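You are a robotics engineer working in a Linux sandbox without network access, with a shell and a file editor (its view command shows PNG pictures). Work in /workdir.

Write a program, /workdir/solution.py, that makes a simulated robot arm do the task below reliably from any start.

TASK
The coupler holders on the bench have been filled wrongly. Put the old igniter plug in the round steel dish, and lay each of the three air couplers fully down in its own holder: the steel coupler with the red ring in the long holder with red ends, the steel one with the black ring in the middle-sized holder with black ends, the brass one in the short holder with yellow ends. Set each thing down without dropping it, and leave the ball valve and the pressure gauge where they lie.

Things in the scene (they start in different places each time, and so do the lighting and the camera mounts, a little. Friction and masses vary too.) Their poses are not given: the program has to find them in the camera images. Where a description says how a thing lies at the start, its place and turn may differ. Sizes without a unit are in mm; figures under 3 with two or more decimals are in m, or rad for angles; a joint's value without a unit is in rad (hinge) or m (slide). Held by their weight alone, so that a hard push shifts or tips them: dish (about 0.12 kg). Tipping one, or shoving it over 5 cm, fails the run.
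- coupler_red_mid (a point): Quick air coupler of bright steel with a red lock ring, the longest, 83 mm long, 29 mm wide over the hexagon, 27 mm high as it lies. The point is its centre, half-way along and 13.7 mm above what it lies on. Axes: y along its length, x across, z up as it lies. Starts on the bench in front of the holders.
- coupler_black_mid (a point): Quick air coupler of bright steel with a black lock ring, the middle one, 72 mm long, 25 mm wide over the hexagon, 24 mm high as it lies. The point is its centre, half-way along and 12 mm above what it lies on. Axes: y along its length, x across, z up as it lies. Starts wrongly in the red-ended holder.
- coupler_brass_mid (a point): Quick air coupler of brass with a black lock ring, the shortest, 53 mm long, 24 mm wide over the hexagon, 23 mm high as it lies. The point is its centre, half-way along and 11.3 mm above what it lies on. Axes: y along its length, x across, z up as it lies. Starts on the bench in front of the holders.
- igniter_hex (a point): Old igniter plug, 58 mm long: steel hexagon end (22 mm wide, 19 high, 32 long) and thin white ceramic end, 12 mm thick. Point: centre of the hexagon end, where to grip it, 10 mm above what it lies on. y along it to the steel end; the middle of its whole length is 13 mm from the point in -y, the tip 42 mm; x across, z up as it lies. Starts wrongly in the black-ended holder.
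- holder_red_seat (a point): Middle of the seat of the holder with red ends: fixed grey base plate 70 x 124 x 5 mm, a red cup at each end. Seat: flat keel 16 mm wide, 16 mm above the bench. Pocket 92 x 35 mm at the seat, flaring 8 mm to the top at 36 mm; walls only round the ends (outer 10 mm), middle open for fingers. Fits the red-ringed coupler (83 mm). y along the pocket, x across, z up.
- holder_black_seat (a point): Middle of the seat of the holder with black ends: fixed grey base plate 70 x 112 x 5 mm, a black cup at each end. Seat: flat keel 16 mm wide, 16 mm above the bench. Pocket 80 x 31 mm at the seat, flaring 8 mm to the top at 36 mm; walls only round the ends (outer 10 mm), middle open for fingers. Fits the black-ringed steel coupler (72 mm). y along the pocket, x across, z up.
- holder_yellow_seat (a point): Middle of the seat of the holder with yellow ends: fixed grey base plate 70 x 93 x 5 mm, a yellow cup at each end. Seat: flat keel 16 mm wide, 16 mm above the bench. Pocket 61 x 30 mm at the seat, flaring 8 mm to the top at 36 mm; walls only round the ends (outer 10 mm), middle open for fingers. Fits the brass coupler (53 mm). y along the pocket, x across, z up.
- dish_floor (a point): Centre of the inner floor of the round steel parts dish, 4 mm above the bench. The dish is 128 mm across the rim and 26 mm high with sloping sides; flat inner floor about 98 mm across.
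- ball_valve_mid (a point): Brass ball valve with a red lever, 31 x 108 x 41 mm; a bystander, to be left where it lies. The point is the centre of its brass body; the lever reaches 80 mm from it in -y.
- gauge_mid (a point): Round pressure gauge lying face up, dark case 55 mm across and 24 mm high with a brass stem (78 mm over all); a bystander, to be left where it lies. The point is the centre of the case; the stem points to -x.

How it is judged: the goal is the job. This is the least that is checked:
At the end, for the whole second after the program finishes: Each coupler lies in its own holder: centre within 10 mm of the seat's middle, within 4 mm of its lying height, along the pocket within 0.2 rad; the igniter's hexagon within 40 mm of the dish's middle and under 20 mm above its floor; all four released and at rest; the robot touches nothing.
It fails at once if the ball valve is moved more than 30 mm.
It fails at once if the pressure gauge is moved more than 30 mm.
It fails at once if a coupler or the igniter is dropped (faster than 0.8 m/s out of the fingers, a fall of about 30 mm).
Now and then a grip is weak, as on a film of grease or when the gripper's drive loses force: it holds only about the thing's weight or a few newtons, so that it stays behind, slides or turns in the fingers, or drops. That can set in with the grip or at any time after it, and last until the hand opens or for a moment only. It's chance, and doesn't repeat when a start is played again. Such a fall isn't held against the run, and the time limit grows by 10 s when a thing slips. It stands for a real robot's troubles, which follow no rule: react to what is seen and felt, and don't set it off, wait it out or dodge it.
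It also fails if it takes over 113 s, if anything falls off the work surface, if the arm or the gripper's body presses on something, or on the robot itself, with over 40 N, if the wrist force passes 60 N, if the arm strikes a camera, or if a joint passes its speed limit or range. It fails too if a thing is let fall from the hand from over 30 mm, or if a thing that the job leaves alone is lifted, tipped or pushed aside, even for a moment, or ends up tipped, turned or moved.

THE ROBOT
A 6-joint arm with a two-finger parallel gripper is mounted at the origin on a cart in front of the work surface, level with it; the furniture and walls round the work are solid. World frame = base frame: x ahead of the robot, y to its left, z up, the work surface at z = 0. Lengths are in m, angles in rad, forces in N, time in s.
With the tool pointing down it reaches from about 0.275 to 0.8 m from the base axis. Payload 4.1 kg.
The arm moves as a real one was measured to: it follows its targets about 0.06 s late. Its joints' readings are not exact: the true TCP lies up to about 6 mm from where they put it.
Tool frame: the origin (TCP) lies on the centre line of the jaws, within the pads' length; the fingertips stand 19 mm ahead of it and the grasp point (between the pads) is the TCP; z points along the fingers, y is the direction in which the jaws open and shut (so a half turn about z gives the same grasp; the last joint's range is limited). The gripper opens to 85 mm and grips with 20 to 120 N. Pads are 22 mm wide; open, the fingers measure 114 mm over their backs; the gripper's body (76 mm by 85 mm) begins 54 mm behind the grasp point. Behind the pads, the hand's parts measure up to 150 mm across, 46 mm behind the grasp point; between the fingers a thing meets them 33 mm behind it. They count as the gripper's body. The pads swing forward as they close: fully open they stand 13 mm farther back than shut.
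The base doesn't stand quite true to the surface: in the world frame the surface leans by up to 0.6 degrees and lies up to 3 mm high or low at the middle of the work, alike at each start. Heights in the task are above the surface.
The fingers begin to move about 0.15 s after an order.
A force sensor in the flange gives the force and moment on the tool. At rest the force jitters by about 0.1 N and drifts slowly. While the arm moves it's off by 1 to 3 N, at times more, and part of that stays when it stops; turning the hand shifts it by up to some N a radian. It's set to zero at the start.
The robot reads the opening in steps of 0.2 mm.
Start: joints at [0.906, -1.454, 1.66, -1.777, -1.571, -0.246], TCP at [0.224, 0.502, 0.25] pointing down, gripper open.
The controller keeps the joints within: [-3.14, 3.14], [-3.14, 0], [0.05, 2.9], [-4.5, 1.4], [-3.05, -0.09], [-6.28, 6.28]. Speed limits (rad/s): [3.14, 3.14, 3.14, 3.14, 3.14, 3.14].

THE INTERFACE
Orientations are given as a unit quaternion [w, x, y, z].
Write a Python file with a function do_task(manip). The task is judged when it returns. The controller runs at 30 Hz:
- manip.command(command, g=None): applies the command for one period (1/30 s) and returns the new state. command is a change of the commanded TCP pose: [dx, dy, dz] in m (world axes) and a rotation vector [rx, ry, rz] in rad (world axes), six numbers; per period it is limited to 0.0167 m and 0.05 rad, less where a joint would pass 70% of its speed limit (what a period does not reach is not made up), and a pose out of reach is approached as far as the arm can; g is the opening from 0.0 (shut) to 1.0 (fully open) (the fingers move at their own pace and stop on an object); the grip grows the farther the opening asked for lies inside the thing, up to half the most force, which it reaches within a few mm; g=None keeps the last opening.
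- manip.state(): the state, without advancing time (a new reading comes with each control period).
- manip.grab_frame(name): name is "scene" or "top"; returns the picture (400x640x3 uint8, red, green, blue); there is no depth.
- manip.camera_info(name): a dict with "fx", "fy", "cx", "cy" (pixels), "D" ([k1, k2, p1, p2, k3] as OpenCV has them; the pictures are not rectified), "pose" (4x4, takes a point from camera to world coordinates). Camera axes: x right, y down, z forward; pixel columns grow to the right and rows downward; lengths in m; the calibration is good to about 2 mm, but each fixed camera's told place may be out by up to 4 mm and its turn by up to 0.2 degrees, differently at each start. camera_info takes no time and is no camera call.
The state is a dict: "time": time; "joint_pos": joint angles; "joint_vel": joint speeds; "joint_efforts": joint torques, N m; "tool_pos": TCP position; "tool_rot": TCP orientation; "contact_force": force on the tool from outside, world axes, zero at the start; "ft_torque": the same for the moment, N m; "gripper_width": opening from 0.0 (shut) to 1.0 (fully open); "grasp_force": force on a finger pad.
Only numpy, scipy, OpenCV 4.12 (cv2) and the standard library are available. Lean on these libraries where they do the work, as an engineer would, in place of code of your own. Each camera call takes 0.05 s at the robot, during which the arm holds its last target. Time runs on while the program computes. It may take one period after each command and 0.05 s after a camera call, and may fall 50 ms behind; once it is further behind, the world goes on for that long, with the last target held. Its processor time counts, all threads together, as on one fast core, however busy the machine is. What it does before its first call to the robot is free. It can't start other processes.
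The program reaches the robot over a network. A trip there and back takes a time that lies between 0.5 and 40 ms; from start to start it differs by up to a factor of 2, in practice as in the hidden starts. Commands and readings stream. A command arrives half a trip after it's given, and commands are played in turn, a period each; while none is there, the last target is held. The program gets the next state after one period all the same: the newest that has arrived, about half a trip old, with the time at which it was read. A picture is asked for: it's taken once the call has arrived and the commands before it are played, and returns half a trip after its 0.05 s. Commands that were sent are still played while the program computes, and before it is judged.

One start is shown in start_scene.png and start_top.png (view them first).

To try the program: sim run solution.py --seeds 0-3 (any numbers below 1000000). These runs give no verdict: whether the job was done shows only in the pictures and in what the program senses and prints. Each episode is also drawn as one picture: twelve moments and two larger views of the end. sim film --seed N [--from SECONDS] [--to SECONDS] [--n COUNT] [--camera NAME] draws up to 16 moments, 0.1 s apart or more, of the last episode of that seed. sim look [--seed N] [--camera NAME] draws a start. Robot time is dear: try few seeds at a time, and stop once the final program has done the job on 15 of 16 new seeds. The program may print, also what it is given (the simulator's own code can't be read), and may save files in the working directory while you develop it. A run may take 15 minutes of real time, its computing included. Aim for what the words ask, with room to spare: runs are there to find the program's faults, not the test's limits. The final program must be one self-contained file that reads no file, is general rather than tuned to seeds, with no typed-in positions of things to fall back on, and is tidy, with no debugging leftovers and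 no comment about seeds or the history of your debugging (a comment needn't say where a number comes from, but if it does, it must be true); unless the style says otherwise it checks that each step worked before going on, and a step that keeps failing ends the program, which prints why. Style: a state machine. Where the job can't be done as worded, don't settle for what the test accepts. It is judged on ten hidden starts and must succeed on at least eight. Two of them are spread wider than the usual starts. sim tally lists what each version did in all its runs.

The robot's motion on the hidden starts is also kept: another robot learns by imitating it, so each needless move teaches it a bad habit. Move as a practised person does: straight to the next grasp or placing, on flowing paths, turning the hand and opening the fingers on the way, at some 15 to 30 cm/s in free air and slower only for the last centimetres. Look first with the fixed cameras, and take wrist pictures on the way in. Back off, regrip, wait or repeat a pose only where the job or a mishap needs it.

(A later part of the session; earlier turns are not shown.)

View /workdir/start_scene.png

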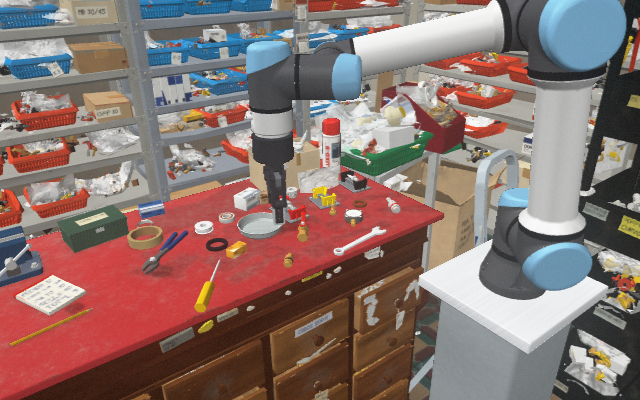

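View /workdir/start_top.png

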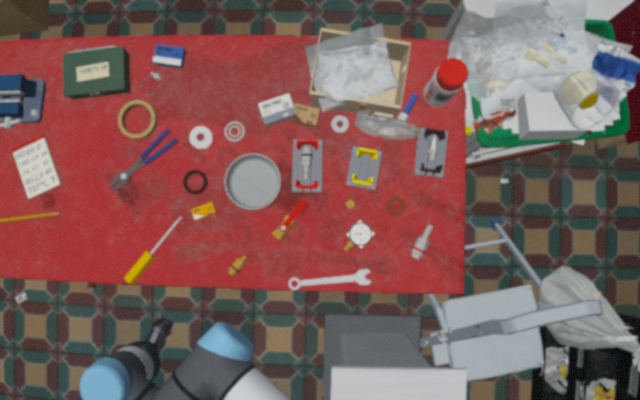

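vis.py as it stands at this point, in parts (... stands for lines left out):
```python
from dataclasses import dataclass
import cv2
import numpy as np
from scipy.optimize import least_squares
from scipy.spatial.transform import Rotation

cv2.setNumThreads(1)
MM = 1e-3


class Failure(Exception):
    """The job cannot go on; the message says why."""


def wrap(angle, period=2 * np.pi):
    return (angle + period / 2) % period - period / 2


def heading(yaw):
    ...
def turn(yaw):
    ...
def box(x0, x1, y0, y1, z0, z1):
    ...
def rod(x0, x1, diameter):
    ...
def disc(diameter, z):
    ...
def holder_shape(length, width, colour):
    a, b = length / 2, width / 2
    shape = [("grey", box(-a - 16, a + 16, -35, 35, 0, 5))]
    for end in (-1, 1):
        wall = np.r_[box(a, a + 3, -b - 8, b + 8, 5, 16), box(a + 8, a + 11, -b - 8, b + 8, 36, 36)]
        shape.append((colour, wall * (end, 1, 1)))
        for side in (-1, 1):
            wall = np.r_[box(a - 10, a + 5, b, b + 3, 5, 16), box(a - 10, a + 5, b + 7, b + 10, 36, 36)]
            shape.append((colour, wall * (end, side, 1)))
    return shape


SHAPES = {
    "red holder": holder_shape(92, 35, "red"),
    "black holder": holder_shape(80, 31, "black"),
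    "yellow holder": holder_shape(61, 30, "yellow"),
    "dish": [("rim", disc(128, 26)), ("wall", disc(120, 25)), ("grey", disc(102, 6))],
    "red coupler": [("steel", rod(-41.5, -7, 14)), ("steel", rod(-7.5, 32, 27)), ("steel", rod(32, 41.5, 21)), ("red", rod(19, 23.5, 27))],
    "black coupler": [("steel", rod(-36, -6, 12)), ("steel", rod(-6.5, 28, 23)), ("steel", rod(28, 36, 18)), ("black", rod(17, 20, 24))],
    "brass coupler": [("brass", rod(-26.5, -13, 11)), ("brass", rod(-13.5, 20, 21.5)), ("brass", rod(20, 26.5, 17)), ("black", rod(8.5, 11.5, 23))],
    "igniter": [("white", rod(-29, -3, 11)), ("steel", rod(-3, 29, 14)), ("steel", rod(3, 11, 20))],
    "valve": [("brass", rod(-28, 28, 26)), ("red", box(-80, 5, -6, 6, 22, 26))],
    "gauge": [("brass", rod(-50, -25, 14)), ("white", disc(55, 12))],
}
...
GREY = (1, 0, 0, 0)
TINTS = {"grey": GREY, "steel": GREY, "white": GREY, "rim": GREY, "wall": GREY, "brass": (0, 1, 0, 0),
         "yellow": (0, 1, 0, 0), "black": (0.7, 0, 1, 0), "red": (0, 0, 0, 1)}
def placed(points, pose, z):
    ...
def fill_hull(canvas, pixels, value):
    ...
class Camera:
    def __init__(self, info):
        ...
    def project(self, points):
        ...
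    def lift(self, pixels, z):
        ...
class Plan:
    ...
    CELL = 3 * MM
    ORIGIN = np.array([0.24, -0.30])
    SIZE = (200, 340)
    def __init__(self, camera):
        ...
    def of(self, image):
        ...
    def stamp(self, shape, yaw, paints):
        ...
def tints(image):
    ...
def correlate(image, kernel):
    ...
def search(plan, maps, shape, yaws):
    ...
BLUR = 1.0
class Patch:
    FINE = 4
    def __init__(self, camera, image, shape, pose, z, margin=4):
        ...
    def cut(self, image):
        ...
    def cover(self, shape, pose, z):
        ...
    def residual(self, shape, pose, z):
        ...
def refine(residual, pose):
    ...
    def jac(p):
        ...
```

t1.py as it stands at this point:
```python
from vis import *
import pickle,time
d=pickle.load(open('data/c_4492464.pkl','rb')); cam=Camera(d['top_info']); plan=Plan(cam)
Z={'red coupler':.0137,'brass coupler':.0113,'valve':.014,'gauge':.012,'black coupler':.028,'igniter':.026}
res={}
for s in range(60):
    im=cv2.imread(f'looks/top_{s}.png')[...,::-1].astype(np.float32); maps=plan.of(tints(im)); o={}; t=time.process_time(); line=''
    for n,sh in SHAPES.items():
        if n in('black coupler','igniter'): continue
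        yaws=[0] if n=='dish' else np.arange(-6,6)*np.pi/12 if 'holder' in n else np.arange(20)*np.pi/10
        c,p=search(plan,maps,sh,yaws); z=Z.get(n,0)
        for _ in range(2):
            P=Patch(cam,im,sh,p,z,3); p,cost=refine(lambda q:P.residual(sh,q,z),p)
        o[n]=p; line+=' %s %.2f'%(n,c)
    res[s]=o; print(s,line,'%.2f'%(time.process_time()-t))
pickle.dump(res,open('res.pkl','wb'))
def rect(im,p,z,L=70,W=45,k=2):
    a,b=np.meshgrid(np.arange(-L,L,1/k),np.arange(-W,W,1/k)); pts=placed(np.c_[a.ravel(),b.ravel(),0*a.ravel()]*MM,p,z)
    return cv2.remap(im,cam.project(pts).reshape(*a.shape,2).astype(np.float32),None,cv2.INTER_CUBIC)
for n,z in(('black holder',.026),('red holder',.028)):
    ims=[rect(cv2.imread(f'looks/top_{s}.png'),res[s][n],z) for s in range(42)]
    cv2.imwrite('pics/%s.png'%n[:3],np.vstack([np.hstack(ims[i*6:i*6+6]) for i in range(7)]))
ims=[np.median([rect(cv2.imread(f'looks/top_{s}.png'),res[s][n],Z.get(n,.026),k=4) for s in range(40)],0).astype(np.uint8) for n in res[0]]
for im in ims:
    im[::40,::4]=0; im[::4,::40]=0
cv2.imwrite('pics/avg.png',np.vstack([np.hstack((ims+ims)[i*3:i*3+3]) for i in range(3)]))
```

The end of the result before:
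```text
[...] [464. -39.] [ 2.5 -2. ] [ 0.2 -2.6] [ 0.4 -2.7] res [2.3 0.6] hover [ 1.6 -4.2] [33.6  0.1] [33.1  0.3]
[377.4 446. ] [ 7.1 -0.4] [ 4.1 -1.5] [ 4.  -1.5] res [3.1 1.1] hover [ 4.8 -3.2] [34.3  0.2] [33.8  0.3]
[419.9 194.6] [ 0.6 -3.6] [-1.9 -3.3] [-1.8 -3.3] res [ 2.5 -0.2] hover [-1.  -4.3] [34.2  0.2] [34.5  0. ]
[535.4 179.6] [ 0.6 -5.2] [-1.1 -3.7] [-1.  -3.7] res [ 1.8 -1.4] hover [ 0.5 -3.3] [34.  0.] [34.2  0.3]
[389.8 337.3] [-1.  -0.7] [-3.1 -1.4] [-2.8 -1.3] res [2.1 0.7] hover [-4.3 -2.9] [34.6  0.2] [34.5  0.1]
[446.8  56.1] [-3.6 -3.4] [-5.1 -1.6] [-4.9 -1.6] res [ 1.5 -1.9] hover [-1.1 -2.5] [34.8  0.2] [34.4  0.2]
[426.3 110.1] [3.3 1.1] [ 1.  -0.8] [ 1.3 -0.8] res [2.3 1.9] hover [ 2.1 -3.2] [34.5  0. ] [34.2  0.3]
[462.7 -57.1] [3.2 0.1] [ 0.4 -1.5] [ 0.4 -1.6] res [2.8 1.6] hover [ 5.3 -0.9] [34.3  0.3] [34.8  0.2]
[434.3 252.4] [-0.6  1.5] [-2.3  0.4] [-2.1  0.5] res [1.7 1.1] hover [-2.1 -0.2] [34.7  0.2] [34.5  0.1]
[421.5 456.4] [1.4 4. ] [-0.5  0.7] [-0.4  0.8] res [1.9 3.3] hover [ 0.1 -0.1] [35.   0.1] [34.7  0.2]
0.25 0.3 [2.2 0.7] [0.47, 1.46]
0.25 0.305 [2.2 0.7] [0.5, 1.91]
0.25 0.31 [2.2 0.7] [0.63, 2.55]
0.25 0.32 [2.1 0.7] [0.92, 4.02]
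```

```bash
cd /workdir; cat > solution.py <<'E'
"""Sort the coupler holders: the igniter plug into the dish, each air coupler into its own holder.

Things are found by fitting models of their shapes to the top camera's picture. The same camera
sights the blue cap on the wrist, which ties its coordinates to the arm's. Things are set down by
feel. A state machine (Job) runs the steps, checks each and looks again after a mishap.
"""
from collections import deque
from dataclasses import dataclass
from enum import Enum, auto
from itertools import permutations, product

import cv2
import numpy as np
from scipy.optimize import least_squares
from scipy.spatial.transform import Rotation

cv2.setNumThreads(1)

MM = 1e-3
PERIOD = 1 / 30

SEAT_HEIGHT = 16 * MM
CUP_HEIGHT = 36 * MM
CLUTTER_HEIGHT = 42 * MM            # assumed for whatever is seen but has no model

STROKE = 85 * MM
TIP_REACH = 18.3 * MM               # fingertips ahead of the TCP when shut on a coupler
TIP_GAP = 3 * MM                    # fingertips above the underside of the thing gripped
LEAST_WIDTH = 8 * MM                # jaws narrower than this are empty
FIRM_GRIP = 20.0                    # N on a pad

SPEED, ACCELERATION, TURN_RATE = 0.28, 0.7, 1.2
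ENTRY_SPEED, TOUCH_SPEED, PRESS_SPEED = 0.035, 0.009, 0.005
CLEAR_Z, TRAVEL_Z = 0.075, 0.125    # the TCP moves only vertically below CLEAR_Z
TOUCH_FORCE, BUMP_FORCE, PRESS_FORCE = 3.5, 12.0, 15.0

MAX_TRIES = 5


class Failure(Exception):
    """The job cannot go on; the message says why."""


def wrap(angle, period=2 * np.pi):
    return (angle + period / 2) % period - period / 2


def heading(yaw):
    return np.array([np.cos(yaw), np.sin(yaw)])


def turn(yaw):
    return np.array([heading(yaw), heading(yaw + np.pi / 2)]).T


def bench_z(xy):
    """Height of the slightly leaning bench in the arm's readings."""
    return -2.4 * MM + 0.005 * xy[0] + 0.004 * xy[1]


# ------------------------------------------------------------------------------------ models
# A shape is a list of (material, corners of a convex piece), later pieces hiding earlier ones.
# Its x axis runs along its length, towards the thick end. A pose is (x, y, yaw).

def box(x0, x1, y0, y1, z0, z1):
    return np.array(list(product((x0, x1), (y0, y1), (z0, z1)))) * MM


def rod(x0, x1, diameter):
    ring = heading(np.arange(12) * np.pi / 6).T * diameter / 2
    return np.array([(x, y, z) for x in (x0, x1) for y, z in ring]) * MM


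def disc(diameter, z):
    ring = heading(np.arange(40) * np.pi / 20).T * diameter / 2
    return np.c_[ring, np.full(len(ring), z)] * MM


def turned_shape(metal, sections):
    """Round sections (from, to, diameter), bright along the middle and shaded at the flanks."""
    return ([("shaded " + metal, rod(a, b, d)) for a, b, d in sections]
            + [(metal, rod(a, b, 0.7 * d)) for a, b, d in sections])


def holder_shape(length, width, colour):
    a, b = length / 2, width / 2
    shape = [("grey", box(-a - 16, a + 16, -35, 35, 3, 5)), ("grey", box(-a, a, -8, 8, 5, 16))]
    end_top = box(a + 8, a + 11, -b - 8, b + 8, 36, 36)
    side_top = box(a - 10, a + 5, b + 7, b + 10, 36, 36)
    end_wall = np.r_[box(a, a + 3, -b - 8, b + 8, 14, 16), end_top]
    side_wall = np.r_[box(a - 10, a + 5, b, b + 3, 14, 16), side_top]
    for material, end, side in (("shaded " + colour, end_wall, side_wall), (colour, end_top, side_top)):
        shape += [(material, end * (i, 1, 1)) for i in (-1, 1)]
        shape += [(material, side * (i, j, 1)) for i in (-1, 1) for j in (-1, 1)]
    return shape


def corners(shape):
    return np.vstack([points for _, points in shape])


def materials(shape):
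    return list(dict.fromkeys(material for material, _ in shape))


def placed(points, pose, z=0.0):
    return np.c_[points[:, :2] @ turn(pose[2]).T + pose[:2], points[:, 2] + z]


@dataclass(eq=False)
class Site:
    """A holder or the dish."""
    name: str
    shape: list
    floor: float                    # height of what a thing lies on in it
    is_holder: bool = True
    pose: np.ndarray = None

    def local(self, xy):
        return (xy - self.pose[:2]) @ turn(self.pose[2])

    def contains(self, pose, slack):
        """Whether a thing at this pose lies properly inside."""
        distance = np.linalg.norm(self.local(pose[:2]))
        if not self.is_holder:
            return distance < 14 * MM + slack
        return distance < slack and abs(wrap(pose[2] - self.pose[2], np.pi)) < 0.19

    def blocked_by(self, thing):
        outline = self.local(placed(corners(thing.shape), thing.pose)[:, :2])
        pocket = corners(self.shape)[:, :2].max(0) - 5 * MM
        return self.is_holder and (np.abs(outline) < pocket).all(1).any()


@dataclass(eq=False)
class Thing:
    """A coupler or the igniter."""
    name: str
    shape: list
    width: float
    radius: float                   # height of its axis as it lies
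    grip: float                     # where to grip it, from the middle of its length
    source: Site                    # the holder it starts in, or None
    target: Site
    pose: np.ndarray = None
    colours: dict = None            # of its materials, as the camera shows them
    disturbed: bool = False         # a mishap has left it in an unknown attitude
    seated: bool = False
    tries: int = 0


def make_models():
    red = Site("red holder", holder_shape(92, 35, "red"), SEAT_HEIGHT)
    black = Site("black holder", holder_shape(80, 31, "black"), SEAT_HEIGHT)
    yellow = Site("yellow holder", holder_shape(61, 30, "yellow"), SEAT_HEIGHT)
    dish = Site("dish", [("steel", disc(128, 26)), ("shaded steel", disc(120, 25)), ("grey", disc(100, 4))],
                4 * MM, is_holder=False)
    igniter = turned_shape("white", [(-29, -3, 12)]) + turned_shape("steel", [(-3, 29, 15), (3, 11, 21)])
    long = turned_shape("steel", [(-41.5, -7, 14), (-7.5, 32, 27), (32, 41.5, 21)]) + [("red", rod(19, 23.5, 27))]
    middle = turned_shape("steel", [(-36, -6, 12), (-6.5, 28, 24), (28, 36, 18)]) + [("black", rod(17, 20, 24))]
    short = turned_shape("brass", [(-26.5, -13, 11), (-13.5, 20, 22), (20, 26.5, 17)]) + [("black", rod(8.5, 11.5, 23))]
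    things = [Thing("red-ringed coupler", long, 29 * MM, 13.7 * MM, 8 * MM, None, red),
              Thing("brass coupler", short, 24 * MM, 11.3 * MM, 2.5 * MM, None, yellow),
              Thing("black-ringed coupler", middle, 25 * MM, 12 * MM, 7 * MM, red, black),
              Thing("igniter", igniter, 22 * MM, 10 * MM, 9 * MM, black, dish)]
    return [red, black, yellow, dish], things


# ------------------------------------------------------------------------------------ vision

TINT_OF = {"grey": (1, 0, 0, 0), "steel": (1, 0, 0, 0), "white": (1, 0, 0, 0), "brass": (0, 1, 0, 0),
           "yellow": (0, 1, 0, 0), "black": (0.7, 0, 1, 0), "red": (0, 0, 0, 1)}


def tints(image):
    """How grey, yellow, dark and pure red each pixel is; the dull red bench is none of them."""
    r, g, b = cv2.split(image + 1)
    grey = (np.minimum(g, b) / r - 0.5) / 0.35
    yellow = ((g - b) / r - 0.08) / 0.3
    dark = (0.65 - np.maximum(r, g) / np.median(r)) / 0.25
    red = (0.8 - g / r / np.median(g / r)) / 0.35
    return np.clip(cv2.merge([grey, yellow, dark, red]), 0, 1)


def fill_hull(canvas, pixels, value):
    hull = cv2.convexHull(np.round(pixels * 16).astype(np.int32))
    cv2.fillConvexPoly(canvas, hull, value, cv2.LINE_8, 4)


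def grow(mask, radius):
    return cv2.dilate(mask.astype(np.uint8), cv2.getStructuringElement(cv2.MORPH_ELLIPSE, (2 * radius + 1,) * 2)) > 0


def correlate(image, kernel):
    half = len(kernel) // 2
    padded = cv2.copyMakeBorder(image, half, half, half, half, cv2.BORDER_REPLICATE)
    return cv2.matchTemplate(padded, kernel, cv2.TM_CCORR)


class Camera:
    def __init__(self, info):
        self.matrix = np.array([[info["fx"], 0, info["cx"]], [0, info["fy"], info["cy"]], [0, 0, 1]])
        self.distortion = np.asarray(info["D"], float)
        pose = np.asarray(info["pose"], float)
        self.rotation, self.position = pose[:3, :3], pose[:3, 3]

    def project(self, points):
        local = (points - self.position) @ self.rotation
        return cv2.projectPoints(local, np.zeros(3), np.zeros(3), self.matrix, self.distortion)[0][:, 0]

    def lookup(self, xy, z):
        """Pixels of a grid of places at one height, for cv2.remap."""
        points = np.c_[xy.reshape(-1, 2), np.full(xy.size // 2, z)]
        return self.project(points).reshape(xy.shape).astype(np.float32)


class Plan:
    """The part of the bench within reach as a metric map; columns run along x and rows along y."""
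    CELL = 3 * MM
    ORIGIN = np.array([0.31, -0.20])
    ROWS, COLUMNS = 280, 160

    def __init__(self, camera):
        self.xy = np.dstack(np.meshgrid(np.arange(self.COLUMNS), np.arange(self.ROWS))) * self.CELL + self.ORIGIN
        self.pixels = camera.lookup(self.xy, SEAT_HEIGHT)

    def of(self, image):
        return cv2.remap(image, self.pixels, None, cv2.INTER_LINEAR)

    def footprint(self, points, pose):
        mask = np.zeros((self.ROWS, self.COLUMNS), np.uint8)
        fill_hull(mask, (placed(points, pose)[:, :2] - self.ORIGIN) / self.CELL, 1)
        return mask > 0

    def stamp(self, shape, yaw, paints):
        """The shape from straight above, each material painted with its four values in paints."""
        half = int(np.linalg.norm(corners(shape)[:, :2], axis=1).max() / self.CELL) + 4
        side = 2 * half + 1
        canvas = np.zeros((3 * side, 3 * side, 4), np.float32)
        for material, points in shape:
            fill_hull(canvas, (points[:, :2] @ turn(yaw).T / self.CELL + half) * 3 + 1, paints[material])
        return cv2.GaussianBlur(cv2.resize(canvas, (side, side), interpolation=cv2.INTER_AREA), (0, 0), 0.7)

    def best_match(self, shape, yaws, paints, score, region):
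        """The pose that explains most, and its quality (1 is perfect).

        score(stamp) gives maps of how much the stamp explains and of how much it would at best.
        """
        best = (-np.inf, None, 0.0)
        for yaw in yaws:
            gain, ideal = score(self.stamp(shape, yaw, paints))
            _, top, _, (column, row) = cv2.minMaxLoc(gain, region.astype(np.uint8))
            if top > best[0]:
                best = (top, np.r_[self.xy[row, column], yaw], top / np.broadcast_to(ideal, gain.shape)[row, column])
        return best[1:]

    def find_by_tint(self, maps, shape, yaws, region):
        energy = (maps ** 2).sum(2)

        def score(stamp):
            window = grow(stamp.sum(2) > 0.05, 2).astype(np.float32)
            return 2 * correlate(maps, stamp) - correlate(energy, window), (stamp ** 2).sum()

        return self.best_match(shape, yaws, {m: TINT_OF[m.split()[-1]] for m in materials(shape)}, score, region)

    def find_by_change(self, image, backdrop, thing, yaws, region):
        """Match a thing of known colours to the picture's difference from the backdrop."""
        behind = self.of(backdrop)
        change = self.of(image) - behind
        seen = np.dstack([change, -(change * behind).sum(2)])
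        hidden = np.dstack([-2 * behind, (behind ** 2).sum(2)])

        def score(stamp):
            ideal = (stamp[..., :3] ** 2).sum() + correlate(hidden, stamp * stamp[..., 3:])
            return 2 * correlate(seen, stamp) - ideal, ideal

        return self.best_match(thing.shape, yaws, {m: (*c, 1) for m, c in thing.colours.items()}, score, region)


class Fit:
    """Fits a shape's pose and colours to the pixels round it, over a known or else a plain backdrop."""
    FINE = 4                        # drawing is supersampled by this factor
    BLUR = 1.0                      # the lens's, in pixels
    STEP = np.array([1 * MM, 1 * MM, 0.03])

    def __init__(self, camera, image, shape, pose, z, backdrop=None, margin=3):
        self.camera, self.shape, self.z = camera, shape, z
        self.corners, self.materials = corners(shape), materials(shape)
        pixels = camera.project(placed(self.corners, pose, z))
        self.origin = np.maximum(pixels.min(0).astype(int) - margin - 2, 0)
        end = pixels.max(0).astype(int) + margin + 4
        self.window = np.s_[self.origin[1]:end[1], self.origin[0]:end[0]]
        outline = np.zeros(image[self.window].shape[:2], np.uint8)
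        fill_hull(outline, pixels - self.origin, 1)
        self.mask = grow(outline, margin)
        self.seen = image[self.window][self.mask]
        self.behind = None if backdrop is None else backdrop[self.window][self.mask]

    def cover(self, pose):
        """Each material's share of each pixel."""
        pixels = (self.camera.project(placed(self.corners, pose, self.z)) - self.origin + 0.5) * self.FINE - 0.5
        rows, columns = self.mask.shape
        canvas = np.zeros((rows * self.FINE, columns * self.FINE, 4), np.uint8)
        for material, points in self.shape:
            fill_hull(canvas, pixels[:len(points)], 255 * np.eye(4)[self.materials.index(material)])
            pixels = pixels[len(points):]
        shares = cv2.resize(canvas, (columns, rows), interpolation=cv2.INTER_AREA) / 255
        return cv2.GaussianBlur(shares, (0, 0), self.BLUR)[self.mask][:, :len(self.materials)]

    def paint(self, pose):
        """The pixels as the model has them, and the best colours of its materials."""
        cover = self.cover(pose)
        rest = 1 - cover.sum(1, keepdims=True)
        cover, known = (np.c_[cover, rest], 0) if self.behind is None else (cover, rest * self.behind)
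        colours = np.linalg.lstsq(cover.T @ cover, cover.T @ (self.seen - known), rcond=None)[0]
        return known + cover @ colours, dict(zip(self.materials, colours))

    def residual(self, pose):
        return (self.paint(pose)[0] - self.seen).ravel()

    def cost(self, pose):
        return np.hypot(self.residual(pose), 15).sum()

    def refine(self, pose):
        """The best pose near the given one, to which a weak spring ties it."""
        weights = (1 + (self.residual(pose) / 40) ** 2) ** -0.25

        def residual(move):
            return np.r_[weights * self.residual(pose + move * self.STEP), 10 * move]

        def jacobian(move):
            return np.array([residual(move + d) - residual(move - d) for d in np.eye(3) / 2]).T

        return pose + self.STEP * least_squares(residual, np.zeros(3), jacobian, x_scale=4, max_nfev=6, ftol=1e-3).x


class Eyes:
    """What the top camera tells. Poses are in its coordinates, which lie offset() from the arm's."""
    FULL_TURN = np.arange(20) * np.pi / 10
    CAP_HEIGHT, CAP_RADIUS = 0.298, 34 * MM     # the wrist's blue cap, on the tool axis above the TCP
    CAP_TO_TCP = np.array([2.2, 0.6]) * MM      # the tool's slight lean when it reads as upright

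    def __init__(self, manip):
        self.manip = manip
        self.camera = Camera(manip.camera_info("top"))
        self.plan = Plan(self.camera)
        self.everywhere = np.ones((Plan.ROWS, Plan.COLUMNS), bool)
        self.backdrop = None                    # the picture without the four things
        self.fixtures = np.zeros(self.everywhere.shape)     # heights of the holders and the dish
        self.clutter = None                     # cells taken by anything else
        self.sightings = []

    def picture(self, count=1):
        return np.mean([self.manip.grab_frame("top") for _ in range(count)], 0, dtype=np.float32)

    def survey(self, sites, things):
        image = self.picture(2)
        maps = tints(self.plan.of(image))
        bare = image.copy()
        self.fixtures[:] = 0
        for site in sites:
            site.pose, fit = self.find(image, maps, site, self.FULL_TURN[:10 if site.is_holder else 1], 0.0)
            bare[fit.window][fit.mask] = fit.paint(site.pose)[0]
            for _, points in site.shape:
                self.fixtures[self.plan.footprint(points, site.pose)] = points[:, 2].max()
        self.backdrop = image.copy()
        for thing in things:
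            if thing.source:
                thing.pose, fit = self.find_in_holder(image, bare, thing)
                behind = fit.behind
            else:
                thing.pose, fit = self.find(image, maps, thing, self.FULL_TURN, thing.radius)
                behind = np.median(fit.seen[fit.cover(thing.pose).sum(1) < 0.05], 0)
            thing.colours = fit.paint(thing.pose)[1]
            covered = fit.cover(thing.pose).sum(1, keepdims=True) > 0.02
            self.backdrop[fit.window][fit.mask] = np.where(covered, behind, fit.seen)
        self.clutter = (tints(self.plan.of(self.backdrop)).max(2) > 0.6) & ~grow(self.fixtures > 0, 2)

    def find(self, image, maps, model, yaws, z):
        pose, quality = self.plan.find_by_tint(maps, model.shape, yaws, self.fixtures == 0)
        if quality < 0.4:
            raise Failure(f"cannot find the {model.name}")
        fit = Fit(self.camera, image, model.shape, pose, z, margin=4)
        return fit.refine(pose), fit

    def find_in_holder(self, image, bare, thing):
        seat = thing.source.pose
        fit = Fit(self.camera, image, thing.shape, seat, SEAT_HEIGHT + thing.radius, bare)
        poses = [seat + np.r_[turn(seat[2]) @ (along, across) * MM, flip]
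                 for along, across, flip in product(range(-9, 10, 3), (-2, 2), (0, np.pi))]
        return fit.refine(min(poses, key=fit.cost)), fit

    def find_again(self, things):
        """Update the things' poses from a new picture; returns those that cannot be made out."""
        image = self.picture(2)
        image *= np.median((self.plan.of(self.backdrop) + 1) / (self.plan.of(image) + 1), (0, 1))
        backdrop = self.backdrop.copy()

        def locate(thing, yaws, region):
            pose, quality = self.plan.find_by_change(image, backdrop, thing, yaws, region)
            if quality < 0.3:
                return False
            fit = Fit(self.camera, image, thing.shape, pose, self.support(pose[:2]) + thing.radius, backdrop)
            thing.pose = fit.refine(pose)
            backdrop[fit.window][fit.mask] = fit.seen
            return True

        moved = [t for t in things if t.disturbed or not locate(t, t.pose[2:], self.around(t.pose[:2], 12 * MM))]
        return [t for t in moved if not locate(t, self.FULL_TURN, self.everywhere)]

    def around(self, xy, radius):
        return np.linalg.norm(self.plan.xy - xy, axis=2) < radius

    def support(self, xy):
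        """Height of what a thing at this place lies on, at most a holder's seat."""
        return min(self.fixtures[self.around(xy, 4 * MM)].max(initial=0), SEAT_HEIGHT)

    def heights(self, things):
        """Map of how high the fixtures, the clutter and these things stand."""
        heights = np.where(self.clutter, CLUTTER_HEIGHT, self.fixtures)
        for thing in things:
            heights[self.plan.footprint(corners(thing.shape), thing.pose)] = CLUTTER_HEIGHT
        return heights

    def sight_wrist(self):
        """Measure the camera's offset from the arm here, by fitting a circle to the wrist's cap."""
        image = self.picture()
        tcp = np.asarray(self.manip.state()["tool_pos"])
        spokes = heading(np.arange(48) * np.pi / 24).T[:, None] * np.arange(15, 52, 0.5)[:, None] * MM
        xy = tcp[:2] + spokes
        profiles = cv2.remap(image, self.camera.lookup(xy, tcp[2] + self.CAP_HEIGHT), None, cv2.INTER_LINEAR)
        blue = np.median(profiles[:, 0], 0)
        outside = np.linalg.norm(profiles - blue, axis=2) > 0.25 * np.linalg.norm(blue)
        edge = spokes[np.arange(len(spokes)), outside.argmax(1)] / MM
        circle = least_squares(lambda c: np.linalg.norm(edge - c[:2], axis=1) - c[2],
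                               [*edge.mean(0), self.CAP_RADIUS / MM], loss="soft_l1")
        if abs(circle.x[2] * MM - self.CAP_RADIUS) < 3 * MM and np.median(np.abs(circle.fun)) < 1:
            self.sightings.append((tcp[:2], circle.x[:2] * MM + self.CAP_TO_TCP))

    def sighted_near(self, xy, radius):
        return any(np.linalg.norm(place - xy) < radius for place, _ in self.sightings)

    def offset(self, xy):
        if not self.sightings:
            return np.zeros(2)
        places, offsets = zip(*self.sightings)
        return np.average(offsets, 0, (np.linalg.norm(np.array(places) - xy, axis=1) + 10 * MM) ** -3)


# ------------------------------------------------------------------------------------ planning

@dataclass
class Grasp:
    xy: np.ndarray
    tip_height: float
    opening: float
    tight: bool                     # something stands close to the fingers
    by_feel: bool                   # the fingers may meet something on the way down


def plan_grasp(eyes, thing, others):
    """Choose the place and the opening that keep the fingers clear of their surroundings."""
    heights = eyes.heights(others)
    axes = turn(thing.pose[2])
    support = eyes.support(thing.pose[:2] + axes[:, 0] * thing.grip)

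    def in_the_way(xy, opening, margin):
        inner = opening / 2 / MM
        finger = box(-11 - margin / 2, 11 + margin / 2, inner, inner + 15 + margin, 0, 0)
        cells = [eyes.plan.footprint(finger * (1, side, 1), np.r_[xy, thing.pose[2]]) for side in (-1, 1)]
        return np.count_nonzero(heights[cells[0] | cells[1]] > support + TIP_GAP)

    options = []
    for shift, (play, aside) in product((0, -3, 3, -6, 6), ((10, 0), (6, 0), (8, -3), (8, 3))):
        xy = thing.pose[:2] + axes @ (thing.grip + shift * MM, aside * MM)
        opening = thing.width + 2 * play * MM
        hit, near = in_the_way(xy, opening, 0), in_the_way(xy, opening, 7)
        cost = 5 * hit + near + abs(shift) + abs(aside) + 10 - play
        perched = thing.disturbed and heights[eyes.plan.footprint(corners(thing.shape), thing.pose)].any()
        options.append((cost, Grasp(xy, support + TIP_GAP, opening, near > 0 or play < 10, hit > 0 or perched)))
    return min(options, key=lambda option: option[0])[1]


def plan_order(things, start):
    """The shortest round in which each holder is emptied before it is filled."""
    def feasible(order):
        return not any(thing.target.blocked_by(later) for i, thing in enumerate(order) for later in order[i + 1:])

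    def length(order):
        stops = [start] + [pose[:2] for thing in order for pose in (thing.pose, thing.target.pose)]
        return np.linalg.norm(np.diff(stops, axis=0), axis=1).sum()

    orders = list(filter(feasible, permutations(things)))
    if not orders:
        raise Failure("the remaining things block each other's holders")
    return min(orders, key=length)


def arch(start, goal):
    """Path of (x, y, z, yaw): up, across and down, with rounded corners, turning while it is high."""
    t = np.linspace(0, 1, 40)[:, None]

    def line(a, b):
        return a + t * (b - a)

    def bend(a, b, c):
        return line(line(a, b), line(b, c))

    leave, up, down, arrive = (np.r_[end[:2], max(end[2], z)] for end, z in
                               ((start, CLEAR_Z), (start, TRAVEL_Z), (goal, TRAVEL_Z), (goal, CLEAR_Z)))
    cut = (down - up) * min(0.5, 0.08 / max(np.linalg.norm(down - up), MM))
    high = np.vstack([bend(leave, up, up + cut), line(up + cut, down - cut), bend(down - cut, down, arrive)])
    run = np.r_[0, np.cumsum(np.linalg.norm(np.diff(high, axis=0), axis=1) + 1e-9)]
    share = np.r_[np.zeros(len(t)), run / run[-1], np.ones(len(t))]
    yaw = start[3] + (goal[3] - start[3]) * share ** 2 * (3 - 2 * share)
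    return np.c_[np.vstack([line(start[:3], leave), high, line(arrive, goal[:3])]), yaw]


def timed(path, end_speed):
    """One target per period along the path, speeding up from rest and easing in to its end."""
    steps = np.diff(path, axis=0)
    lengths = np.maximum(np.linalg.norm(steps[:, :3], axis=1), np.abs(steps[:, 3]) * SPEED / TURN_RATE) + 1e-9
    gone = np.r_[0, np.cumsum(lengths)]
    left = gone[-1] - gone
    speed = np.sqrt(np.minimum(2 * ACCELERATION * gone, end_speed ** 2 + 2 * ACCELERATION * left))
    speed = np.minimum(speed, np.minimum(SPEED, ENTRY_SPEED + 5 * left))
    times = np.r_[0, np.cumsum(2 * lengths / (speed[1:] + speed[:-1]))]
    ticks = np.linspace(0, times[-1], int(np.ceil(times[-1] / PERIOD)) + 1)[1:]
    return np.array([np.interp(ticks, times, column) for column in path.T]).T


# ------------------------------------------------------------------------------------ the arm

class Arm:
    """Moves the downward-pointing hand. Its poses are (x, y, z, yaw) in the arm's own readings."""

    def __init__(self, manip):
        self.manip = manip
        self.state = manip.state()
        self.target = self.pose
        self.first_yaw = self.target[3]
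        self.forces = deque([self.force], maxlen=8)

    @property
    def pose(self):
        x_axis = Rotation.from_quat(np.roll(self.state["tool_rot"], -1)).apply([1, 0, 0])
        return np.r_[self.state["tool_pos"], np.arctan2(x_axis[1], x_axis[0])]

    @property
    def force(self):
        return np.asarray(self.state["contact_force"])

    @property
    def recent_force(self):
        """The sensor's wandering zero, as long as the hand has been moving freely."""
        return np.median(self.forces, 0)

    @property
    def width(self):
        return self.state["gripper_width"] * STROKE

    @property
    def grips_firmly(self):
        return self.width > LEAST_WIDTH and self.state["grasp_force"] > FIRM_GRIP

    def nearest_yaw(self, axis):
        """The hand's yaw along this axis that takes the least turning within the last joint's range."""
        yaw = self.target[3] + wrap(axis - self.target[3], np.pi)
        twist = yaw - self.first_yaw
        return yaw - np.pi * np.sign(twist) if abs(twist) > 4.7 else yaw

    def step(self, target=None, opening=None):
        target = self.target if target is None else np.asarray(target)
        move = target - self.target
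        self.forces.append(self.force)
        self.state = self.manip.command([*move[:3], 0, 0, move[3]], None if opening is None else opening / STROKE)
        self.target = target

    def sink(self, xy, drop):
        """Go down by drop in one period, closing in on xy."""
        aside = xy - self.target[:2]
        aside *= min(0.5, 1.5 * MM / max(np.linalg.norm(aside), 1e-9))
        self.step(self.target + np.r_[aside, -drop, 0])

    def ease_off(self, lift=0.0):
        """Take back the target's lead over the arm, so that the hand stops pressing down."""
        self.step(np.r_[self.target[:2], self.pose[2] + lift, self.target[3]])

    def travel(self, goal, opening=None, end_speed=0.0, keep_going=lambda: True):
        """Arch over to the goal, opening on the way; False if a bump or keep_going cut it short."""
        for target in timed(arch(self.target, np.asarray(goal)), end_speed):
            move = target - self.target
            self.step(target, opening if target[2] > CLEAR_Z else None)
            if move[2] < 0 and self.force[2] - self.recent_force[2] > BUMP_FORCE:
                self.ease_off(2 * MM)
                return False
            if not keep_going():
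                for share in (0.8, 0.6, 0.4, 0.2):
                    self.step(self.target + share * move)
                return False
        return True

    def lower(self, xy, z, speed):
        """Take the open hand down to z, or until it touches something."""
        now = 0.0
        while (left := self.target[2] - z) > 0.01 * MM:
            now = min(now + ACCELERATION * PERIOD, speed, 0.02 + 5 * left)
            self.sink(xy, min(now * PERIOD, left))
            if self.force[2] - self.recent_force[2] > (TOUCH_FORCE if speed < ENTRY_SPEED else BUMP_FORCE):
                self.ease_off(3.5 * MM)     # room for the pads to swing forward
                return

    def set_down(self, xy, z, doubt):
        """Lower the held thing until it rests, which is expected within doubt of the height z.

        A push from the side is a pocket's flared wall, and the hand gives way to it. An early push
        from below is a thing askew in the fingers, and gentle pressing levels it.
        Returns whether it came to rest at the expected height.
        """
        zero, speed, pause, touched = None, ENTRY_SPEED, 0, False
        aim = np.array(xy)
        while self.width > LEAST_WIDTH and self.target[2] > z - min(doubt + 4 * MM, 16 * MM):
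            if not touched:
                zero = self.recent_force
            push = self.force - zero
            sideways = np.linalg.norm(push[:2])
            early = self.pose[2] - z
            if pause:
                pause -= 1
            elif push[2] > TOUCH_FORCE and early < 2 * MM:
                self.ease_off()
                return early > -3 * MM
            elif sideways > max(TOUCH_FORCE, 0.4 * push[2]) and np.linalg.norm(aim - xy) < 10 * MM:
                aim += push[:2] / sideways * 2 * MM
                pause, touched = 6, True
            elif push[2] > PRESS_FORCE or sideways > PRESS_FORCE:
                self.ease_off()
                return False
            elif push[2] > TOUCH_FORCE and speed > PRESS_SPEED:
                self.ease_off()
                speed, pause, touched = PRESS_SPEED, 4, True
            near = TOUCH_SPEED + 6 * max(self.target[2] - z - doubt, 0)
            self.sink(aim, 0.01 * MM if pause else min(speed, near) * PERIOD)
        return False

    def wait_for_grip(self):
        """Wait for the closing fingers to stop; returns whether they hold something firmly."""
        for _ in range(25):
            before = self.width
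            self.step()
            if self.width < LEAST_WIDTH or (self.grips_firmly and abs(self.width - before) < 0.3 * MM):
                break
        return self.grips_firmly

    def let_go(self, opening):
        for _ in range(45):
            self.step(opening=opening)
            if self.width > opening - 3 * MM:
                return
        raise Failure("the fingers do not open")


# ------------------------------------------------------------------------------------ the job

class State(Enum):
    SURVEY = auto()
    CHOOSE = auto()
    REACH = auto()
    GRIP = auto()
    CARRY = auto()
    SET_DOWN = auto()
    RELEASE = auto()
    INSPECT = auto()
    DONE = auto()


class Job:
    """Each state's method does one step, checks it and returns the next state."""

    def __init__(self, manip):
        self.sites, self.things = make_models()
        self.eyes = Eyes(manip)
        self.arm = Arm(manip)
        self.thing = None           # the one being moved
        self.grasp = None
        self.held_width = None
        self.held_at = None         # the TCP's place along the held thing, from its middle
        self.rest = None            # where the TCP will be when the thing lies in its target

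    def run(self):
        steps = {State.SURVEY: self.survey, State.CHOOSE: self.choose, State.REACH: self.reach,
                 State.GRIP: self.grip, State.CARRY: self.carry, State.SET_DOWN: self.set_down,
                 State.RELEASE: self.release, State.INSPECT: self.inspect}
        state = State.SURVEY
        while state is not State.DONE:
            state = steps[state]()

    def tcp_for(self, xy, tip_height):
        """The arm's reading that puts the fingertips over a place seen by the camera."""
        return np.r_[xy - self.eyes.offset(xy), bench_z(xy) + tip_height + TIP_REACH]

    def mishap(self, what):
        print(f"{self.arm.state['time']:.1f} s, {self.thing.name}: {what}")
        self.thing.disturbed = True

    def survey(self):
        for tries_left in (2, 1, 0):
            try:
                self.eyes.survey(self.sites, self.things)
                break
            except Failure:
                if not tries_left:
                    raise
        return State.CHOOSE

    def choose(self):
        waiting = [thing for thing in self.things if not thing.seated]
        if not waiting:
            return State.INSPECT
        self.thing = plan_order(waiting, self.arm.target[:2])[0]
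        if self.thing.tries == MAX_TRIES:
            raise Failure(f"the {self.thing.name} is not in the {self.thing.target.name} after {MAX_TRIES} tries")
        self.thing.tries += 1
        self.grasp = plan_grasp(self.eyes, self.thing, [t for t in self.things if t is not self.thing])
        return State.REACH

    def reach(self):
        arm, grasp = self.arm, self.grasp
        sight = not self.eyes.sighted_near(grasp.xy, 0.06 if grasp.tight else np.inf)
        stop_height = CLUTTER_HEIGHT + 5 * MM if sight or grasp.by_feel else grasp.tip_height
        if not arm.travel([*self.tcp_for(grasp.xy, stop_height), arm.nearest_yaw(self.thing.pose[2])], grasp.opening):
            self.mishap("the hand met something on the way to it")
            return State.INSPECT
        if sight:
            self.eyes.sight_wrist()
        goal = self.tcp_for(grasp.xy, grasp.tip_height)
        arm.lower(goal[:2], goal[2], TOUCH_SPEED if grasp.by_feel else SPEED)
        return State.GRIP

    def grip(self):
        arm, thing = self.arm, self.thing
        arm.step(opening=0.0)
        self.eyes.sight_wrist()     # the fingers take a moment to start
        if not arm.wait_for_grip() and arm.width > LEAST_WIDTH:
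            print(f"{arm.state['time']:.1f} s, {thing.name}: the grip is weak, gripping again")
            arm.let_go(self.grasp.opening)
            arm.step(opening=0.0)
            arm.wait_for_grip()
        if not arm.grips_firmly or not 0.65 * thing.width < arm.width < thing.width + 4 * MM:
            self.mishap("not gripped properly")
            arm.let_go(self.grasp.opening)
            return State.INSPECT
        hand = arm.pose
        self.held_width = arm.width
        self.held_at = (hand[:2] + self.eyes.offset(hand[:2]) - thing.pose[:2]) @ heading(hand[3])
        return State.CARRY

    def still_held(self):
        changed = not self.arm.grips_firmly or abs(self.arm.width - self.held_width) > 1.5 * MM
        if changed and not self.thing.disturbed:
            self.mishap("slipping in the fingers")
        return self.arm.width > LEAST_WIDTH

    def carry(self):
        arm, site = self.arm, self.thing.target
        self.thing.disturbed = self.grasp.by_feel
        yaw = arm.nearest_yaw(site.pose[2]) if site.is_holder else arm.target[3]
        xy = site.pose[:2] + (self.held_at * heading(yaw) if site.is_holder else 0)
        sight = site.is_holder and not self.eyes.sighted_near(xy, 0.06)
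        above = self.tcp_for(xy, site.floor + TIP_GAP + CUP_HEIGHT - SEAT_HEIGHT + 4 * MM)
        if not arm.travel([*above, yaw], None, 0.0 if sight else ENTRY_SPEED, self.still_held):
            if arm.width < LEAST_WIDTH:
                self.mishap("lost from the fingers")
                return State.INSPECT
            self.mishap("met something on the way down")
        if sight:
            self.eyes.sight_wrist()
        self.rest = self.tcp_for(xy, site.floor + TIP_GAP)
        return State.SET_DOWN

    def set_down(self):
        thing = self.thing
        thing.seated = self.arm.set_down(self.rest[:2], self.rest[2], 12 * MM if thing.disturbed else 2 * MM)
        if not thing.seated:
            self.mishap("did not come to rest at the expected height")
        return State.RELEASE

    def release(self):
        self.arm.let_go(self.thing.width + 10 * MM)
        return State.INSPECT if self.thing.disturbed else State.CHOOSE

    def inspect(self):
        """Draw the hand back from over the bench and see where everything lies."""
        arm = self.arm
        if not arm.travel([0.27, np.clip(arm.target[1], 0.22, 0.32), TRAVEL_Z + 0.02, arm.target[3]]):
            raise Failure("the hand met something while drawing back")
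        for _ in range(3):
            lost = [thing.name for thing in self.eyes.find_again(self.things) if not thing.seated]
            if not lost:
                break
        else:
            raise Failure("cannot see the " + " or the ".join(lost))
        for thing in self.things:
            # A thing that was not felt to settle must lie well clear of the pocket's walls.
            inside = thing.target.contains(thing.pose, 9 * MM if thing.seated else 5 * MM)
            thing.disturbed = not inside and (thing.disturbed or thing.seated)
            thing.seated = inside
        return State.DONE if all(thing.seated for thing in self.things) else State.CHOOSE


def do_task(manip):
    try:
        Job(manip).run()
        print("Done: the igniter is in the dish and each coupler is in its holder.")
    except Failure as failure:
        print(f"Stopped: {failure}.")
E
python3 - <<'E'
s=open('/workdir/solution.py').read()
s=s.replace('''        self.arm.let_go(self.thing.width + 10 * MM)
        return State.INSPECT if self.thing.disturbed else State.CHOOSE''','''        thing, hand = self.thing, self.arm.pose
        self.arm.let_go(thing.width + 10 * MM)
        middle = hand[:2] + self.eyes.offset(hand[:2]) - self.held_at * heading(hand[3])
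        thing.pose = np.r_[middle, hand[3] + self.held_turn]
        return State.INSPECT if thing.disturbed else State.CHOOSE''')
s=s.replace('''@ heading(hand[3])
        return State.CARRY''','''@ heading(hand[3])
        self.held_turn = thing.pose[2] - hand[3]
        return State.CARRY''')
s=s.replace('''        self.rest = None ''','''        self.held_turn = None       # the held thing's yaw from the hand's
        self.rest = None ''')
open('/workdir/solution.py','w').write(s)
E
cat > t2.py <<'E'
from solution import *
import pickle,time,sys,glob
np.set_printoptions(precision=1,suppress=True,linewidth=200)
info=pickle.load(open('data/c_4492464.pkl','rb'))['top_info']
class M:
    def __init__(s,k): s.im=cv2.imread(f'looks/top_{k}.png')[...,::-1]
    def camera_info(s,n): return info
    def grab_frame(s,n): return s.im
def one(k):
    t=time.process_time(); e=Eyes(M(k)); S,T=make_models(); e.survey(S,T); l='%2d %.2fs'%(k,time.process_time()-t)
    maps=tints(e.plan.of(e.picture()))
    for m in S[:3]+T[:2]:
        reg=e.everywhere if m in S else e.fixtures==0
        l+=' %.2f/%.2f'%(e.plan.find_by_tint(maps,m.shape,e.FULL_TURN,reg)[1],e.plan.find_by_tint(maps,m.shape,e.FULL_TURN,reg&~e.around(m.pose[:2],.04))[1])
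    for t in T[2:]: l+=' | %5.1f %4.1f %5.2f %s'%(*t.source.local(t.pose[:2])*1e3,wrap(t.pose[2]-t.source.pose[2],np.pi),'+' if np.cos(t.pose[2])>0 else '-')
    t0=time.process_time()
    for t in T:
        g=plan_grasp(e,t,[o for o in T if o is not t]); l+=' %d%s%s'%(g.tip_height*1e3,'T'*bool(g.tight),'F'*bool(g.by_feel))
    return l+' %.3f'%((time.process_time()-t0)/4)
if __name__=='__main__':
    from multiprocessing import Pool
    print('\n'.join(Pool(4).map(one,range(int(sys.argv[1]),int(sys.argv[2])))))
E
export OMP_NUM_THREADS=1 OPENBLAS_NUM_THREADS=1; python3 t2.py 0 60
python3 -c "
import numpy as np
d=np.array([[.42,.195,14.75],[.535,.18,15.6],[.426,.11,14.29],[.463,-.057,13.81],[.464,-.039,14.07],[.377,.446,15.68],[.39,.337,15.12],[.447,.056,14.31],[.434,.252,15.05],[.421,.456,15.94]])
print(np.linalg.lstsq(np.c_[np.ones(10),d[:,:2]],d[:,2]-14.3))"
```

```text
 0 1.38s 0.77/0.60 0.87/0.65 0.89/0.50 0.89/0.52 0.85/0.59 |  -1.8 -2.2 -0.02 + |   4.1 -0.7  0.01 + 3T 3 19 19 0.007
 1 1.48s 0.77/0.59 0.92/0.61 0.84/0.50 0.86/0.50 0.83/0.60 |   1.8 -0.9 -0.02 + |  -2.2 -1.1  0.01 + 3 3T 19 19 0.007
 2 1.30s 0.75/0.59 0.86/0.62 0.78/0.51 0.87/0.49 0.84/0.56 |  -2.6 -3.3  0.01 + |   2.4 -2.7  0.02 - 3 3 19 19 0.008
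 3 1.39s 0.82/0.61 0.83/0.70 0.88/0.52 0.87/0.50 0.85/0.55 |   2.0  3.2  0.04 + |  -2.4  0.1  0.02 - 3 3 19 19 0.005
 4 1.35s 0.74/0.60 0.82/0.62 0.88/0.50 0.86/0.51 0.86/0.55 |   0.6 -0.5  0.03 + |  -2.2 -0.6  0.00 - 3 3 19 19 0.005
 5 1.52s 0.75/0.60 0.84/0.61 0.75/0.51 0.87/0.49 0.86/0.53 |   3.3  2.0 -0.00 + |  -2.0 -0.7  0.00 - 3 3 19 19 0.007
 6 1.39s 0.74/0.62 0.80/0.69 0.78/0.53 0.82/0.54 0.83/0.56 |   0.2  3.8 -0.02 + |  -0.1 -0.1 -0.00 - 3 3 19 19 0.008
 7 1.53s 0.70/0.61 0.79/0.62 0.75/0.49 0.82/0.48 0.83/0.56 |  -4.6  2.4 -0.02 + |   6.1 -0.2 -0.02 + 3 3 19 19 0.008
 8 1.38s 0.69/0.61 0.87/0.61 0.83/0.51 0.84/0.48 0.79/0.57 |  -1.2  1.9 -0.01 + |   0.7 -0.2 -0.02 - 3 3 19 19 0.008
 9 1.40s 0.73/0.60 0.82/0.65 0.84/0.51 0.79/0.51 0.83/0.54 |  -2.9  2.3  0.02 + |  -1.6  1.3 -0.03 - 3T 3T 19 19 0.007
10 1.55s 0.71/0.60 0.83/0.63 0.80/0.52 0.82/0.50 0.84/0.57 |   4.3  0.2  0.03 + |  -3.2 -0.6 -0.01 - 3 3 19 19 0.008
11 1.45s 0.84/0.60 0.85/0.64 0.88/0.50 0.82/0.42 0.86/0.57 |   0.6 -6.2  0.01 + |  -6.2 -0.4 -0.00 + 3 3 19 19 0.006
12 1.48s 0.74/0.58 0.85/0.65 0.88/0.51 0.88/0.53 0.84/0.56 |  -2.4 -1.7  0.04 + |  -2.1 -0.2  0.00 + 3 3 19 19 0.008
13 1.60s 0.72/0.63 0.89/0.66 0.73/0.51 0.83/0.51 0.83/0.53 |   0.6  2.9  0.03 + |   0.3 -0.9  0.03 - 3 3 19 19 0.007
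14 1.32s 0.72/0.61 0.85/0.61 0.78/0.50 0.88/0.51 0.85/0.58 |   3.1  2.6  0.05 + |   3.2 -0.3 -0.01 + 3 3 19 19 0.005
15 1.47s 0.70/0.64 0.84/0.73 0.78/0.52 0.83/0.52 0.87/0.53 |   3.7 -3.4  0.01 + |   0.1  2.0 -0.07 - 3 3 19 19 0.009
16 1.48s 0.78/0.60 0.76/0.65 0.77/0.51 0.79/0.51 0.84/0.53 |   1.6  2.2 -0.00 + |  -0.8  0.5  0.01 - 3T 3 19 19 0.008
17 1.40s 0.82/0.63 0.90/0.65 0.82/0.51 0.89/0.50 0.83/0.57 |   2.4  0.9  0.01 + |  -0.3  0.4  0.01 - 3T 3 19 19 0.007
18 1.35s 0.72/0.58 0.88/0.63 0.81/0.52 0.86/0.51 0.84/0.58 |   0.8 -2.3  0.02 + |   3.8  1.6 -0.02 + 3 3 19 19 0.005
19 1.48s 0.76/0.61 0.90/0.64 0.84/0.53 0.76/0.50 0.86/0.54 |   4.4 -1.6  0.01 + |   2.5  1.3 -0.02 + 3 3 19 19 0.005
20 1.37s 0.85/0.60 0.90/0.62 0.76/0.51 0.81/0.50 0.83/0.59 |   3.7 -1.3 -0.01 + |   5.8 -2.2  0.03 - 3 3 19 19 0.008
21 1.57s 0.79/0.61 0.86/0.70 0.78/0.53 0.79/0.48 0.86/0.55 |  -1.2 -3.3  0.05 + |  -0.6  0.0  0.01 - 3T 3 19 19 0.007
22 1.32s 0.79/0.59 0.82/0.68 0.87/0.52 0.88/0.51 0.84/0.55 |  -4.2  1.4 -0.01 + |  -1.9 -1.2 -0.03 - 3 3 19 19 0.008
23 1.56s 0.79/0.58 0.83/0.65 0.68/0.52 0.76/0.53 0.85/0.60 |   2.7 -5.4  0.04 + |  -2.5 -2.8 -0.06 + 3 3T 19 19 0.008
24 1.28s 0.83/0.60 0.85/0.69 0.76/0.51 0.91/0.52 0.80/0.54 |  -2.6  0.7  0.03 + |  -5.4 -1.7 -0.04 - 3 3 19 19 0.006
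25 1.23s 0.76/0.61 0.86/0.66 0.76/0.52 0.89/0.53 0.80/0.54 |   0.7  1.2 -0.01 + |  -0.6  0.2  0.01 - 3 3 19 19 0.007
26 1.34s 0.77/0.60 0.82/0.68 0.76/0.52 0.79/0.52 0.85/0.59 |  -4.0  2.1  0.02 + |  -3.0 -0.9 -0.08 + 3 3 19 19T 0.008
27 1.53s 0.70/0.60 0.83/0.60 0.83/0.51 0.84/0.52 0.79/0.56 |  -0.4  2.7  0.04 + |   0.3  2.4 -0.00 - 3 3 19 19 0.008
28 1.44s 0.78/0.59 0.81/0.66 0.70/0.50 0.86/0.49 0.84/0.56 |  -5.2 -2.6  0.02 + |  -2.0 -1.7 -0.01 - 3T 3 19 19 0.010
29 1.63s 0.74/0.60 0.89/0.60 0.76/0.51 0.85/0.55 0.80/0.61 |  -4.7  0.9 -0.01 + |   3.5 -1.2  0.02 + 3 3 19 19 0.006
30 1.27s 0.83/0.61 0.85/0.68 0.76/0.52 0.76/0.52 0.82/0.55 |  -4.0  1.0  0.01 + |   3.7  2.9 -0.02 - 3 3 19 19T 0.007
31 1.37s 0.80/0.59 0.81/0.71 0.80/0.51 0.88/0.51 0.79/0.53 |  -3.1  0.6  0.01 + |  -5.1  0.3 -0.02 + 3 3 19 19 0.005
32 1.35s 0.76/0.59 0.89/0.63 0.86/0.51 0.73/0.49 0.86/0.57 |   2.3  0.4  0.03 + |   0.1 -0.7 -0.00 - 3T 3 19 19 0.007
33 1.52s 0.74/0.59 0.91/0.61 0.82/0.51 0.80/0.51 0.85/0.55 |   0.4  1.8 -0.02 + |   2.5 -0.4  0.00 + 3 3 19 19 0.008
34 1.49s 0.73/0.65 0.85/0.70 0.77/0.52 0.89/0.50 0.86/0.49 |  -4.4  1.3  0.01 + |  -1.9  0.4  0.02 - 3 3 19 19 0.008
35 1.38s 0.72/0.64 0.84/0.70 0.75/0.53 0.86/0.53 0.82/0.51 |   4.3  3.2 -0.03 + |  -0.1 -0.2 -0.01 - 3 3 19 19 0.009
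36 1.53s 0.77/0.62 0.82/0.68 0.86/0.52 0.82/0.50 0.81/0.54 |  -3.0  2.0  0.00 + |  -0.3 -0.6  0.00 - 3T 3 19 19 0.008
37 1.30s 0.79/0.58 0.86/0.65 0.86/0.51 0.88/0.52 0.86/0.57 |   1.7  0.5 -0.01 + |   3.3  0.6 -0.04 - 3 3 19 19 0.006
38 1.42s 0.79/0.61 0.90/0.69 0.85/0.51 0.82/0.52 0.85/0.55 |  -3.1  1.5 -0.00 + |   6.2  1.3 -0.01 + 3 3 19 19 0.008
39 1.32s 0.71/0.61 0.83/0.65 0.87/0.51 0.87/0.50 0.87/0.53 |   3.9  3.5  0.00 + |   0.0  0.2 -0.00 - 3 3 19 19 0.006
40 1.39s 0.80/0.61 0.78/0.71 0.80/0.52 0.80/0.54 0.87/0.56 |  -3.0 -3.9  0.02 + |  -0.2  0.8  0.00 - 3 3 19 19 0.008
41 1.35s 0.68/0.67 0.81/0.70 0.76/0.55 0.86/0.55 0.85/0.55 |   3.4  3.4  0.01 + |   3.1 -0.7  0.01 + 3 3 19 19 0.007
42 1.38s 0.80/0.62 0.85/0.72 0.78/0.52 0.84/0.45 0.89/0.56 |  -2.6  2.8  0.03 + |  -1.6  0.9 -0.03 - 3 3T 19 19 0.007
43 1.32s 0.71/0.61 0.80/0.61 0.82/0.51 0.91/0.49 0.82/0.59 |  -1.4  3.6  0.05 + |  -3.2 -0.5 -0.06 - 3 3 19 19T 0.008
44 1.37s 0.78/0.60 0.88/0.64 0.87/0.51 0.82/0.50 0.81/0.59 |   2.8  1.6  0.03 + |   3.3 -0.2 -0.01 + 3 3 19 19 0.008
45 1.34s 0.72/0.59 0.90/0.59 0.76/0.51 0.80/0.49 0.84/0.60 |   4.4  2.8 -0.01 + |   3.0  2.0 -0.03 + 3 3 19 19 0.008
46 1.32s 0.82/0.61 0.83/0.67 0.80/0.50 0.90/0.51 0.80/0.59 |   2.0  1.9  0.04 + |   0.9 -1.9 -0.01 - 3 3 19 19 0.005
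47 1.36s 0.70/0.60 0.83/0.65 0.73/0.50 0.90/0.50 0.85/0.56 |  -3.8 -4.3 -0.01 + |   2.2  0.2 -0.03 - 3 3 19 19 0.005
48 1.53s 0.79/0.60 0.88/0.61 0.82/0.49 0.79/0.52 0.83/0.56 |   1.0  3.1  0.04 + |  -2.1 -1.3 -0.01 - 3T 3 19 19 0.007
49 1.41s 0.82/0.62 0.82/0.71 0.88/0.52 0.81/0.55 0.83/0.52 |   4.6  3.2  0.01 + |  -0.1 -2.3 -0.02 - 3 3T 19 19 0.007
50 1.47s 0.75/0.59 0.91/0.64 0.76/0.51 0.86/0.53 0.79/0.58 |  -1.1  2.4  0.00 + |   9.5  1.6 -0.03 - 3 3 19 19 0.005
51 1.36s 0.69/0.62 0.82/0.63 0.75/0.49 0.80/0.51 0.81/0.53 |   0.5 -3.5  0.04 + |   8.0  0.7 -0.05 + 3 3 19 19T 0.008
52 1.49s 0.79/0.60 0.90/0.62 0.85/0.51 0.90/0.51 0.86/0.61 |  -0.5 -1.7  0.01 + |  -3.3 -2.2 -0.01 + 3 3T 19 19 0.008
53 1.41s 0.74/0.60 0.89/0.62 0.77/0.51 0.89/0.52 0.81/0.56 |  -3.0 -0.4 -0.03 + |  -0.1 -0.3  0.02 + 3 3 19 19 0.009
54 1.68s 0.81/0.62 0.83/0.73 0.84/0.54 0.80/0.52 0.85/0.57 |  -2.4  1.4  0.03 + |  -1.0  1.3 -0.01 - 3 3 19 19 0.007
55 1.39s 0.70/0.59 0.85/0.60 0.85/0.49 0.87/0.49 0.83/0.54 |   1.7  3.1 -0.01 + |   4.1 -1.0 -0.03 - 3T 3 19 19 0.007
56 1.45s 0.76/0.59 0.82/0.59 0.87/0.51 0.91/0.48 0.85/0.55 |  -3.1  1.7  0.02 + |   2.8 -1.3  0.01 + 3 3 19 19 0.007
57 1.37s 0.75/0.59 0.87/0.63 0.89/0.51 0.85/0.54 0.84/0.59 |   2.4  2.1 -0.00 + |   0.1  0.6 -0.01 - 3 3 19 19 0.007
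58 1.54s 0.63/0.61 0.87/0.65 0.79/0.53 0.78/0.52 0.83/0.57 |  -2.8 -0.4 -0.02 + |  -5.0 -0.4  0.01 + 3 3 19 19 0.008
59 1.19s 0.78/0.60 0.86/0.65 0.80/0.51 0.85/0.49 0.84/0.51 |   0.8  1.5 -0.03 + |   3.6  0.5 -0.03 + 3 3 19 19T 0.005
(array([-3.9012301 ,  8.08663008,  4.77124026]), array([0.04041911]), np.int32(3), array([3.50670352, 0.54869647, 0.09858795]))
```

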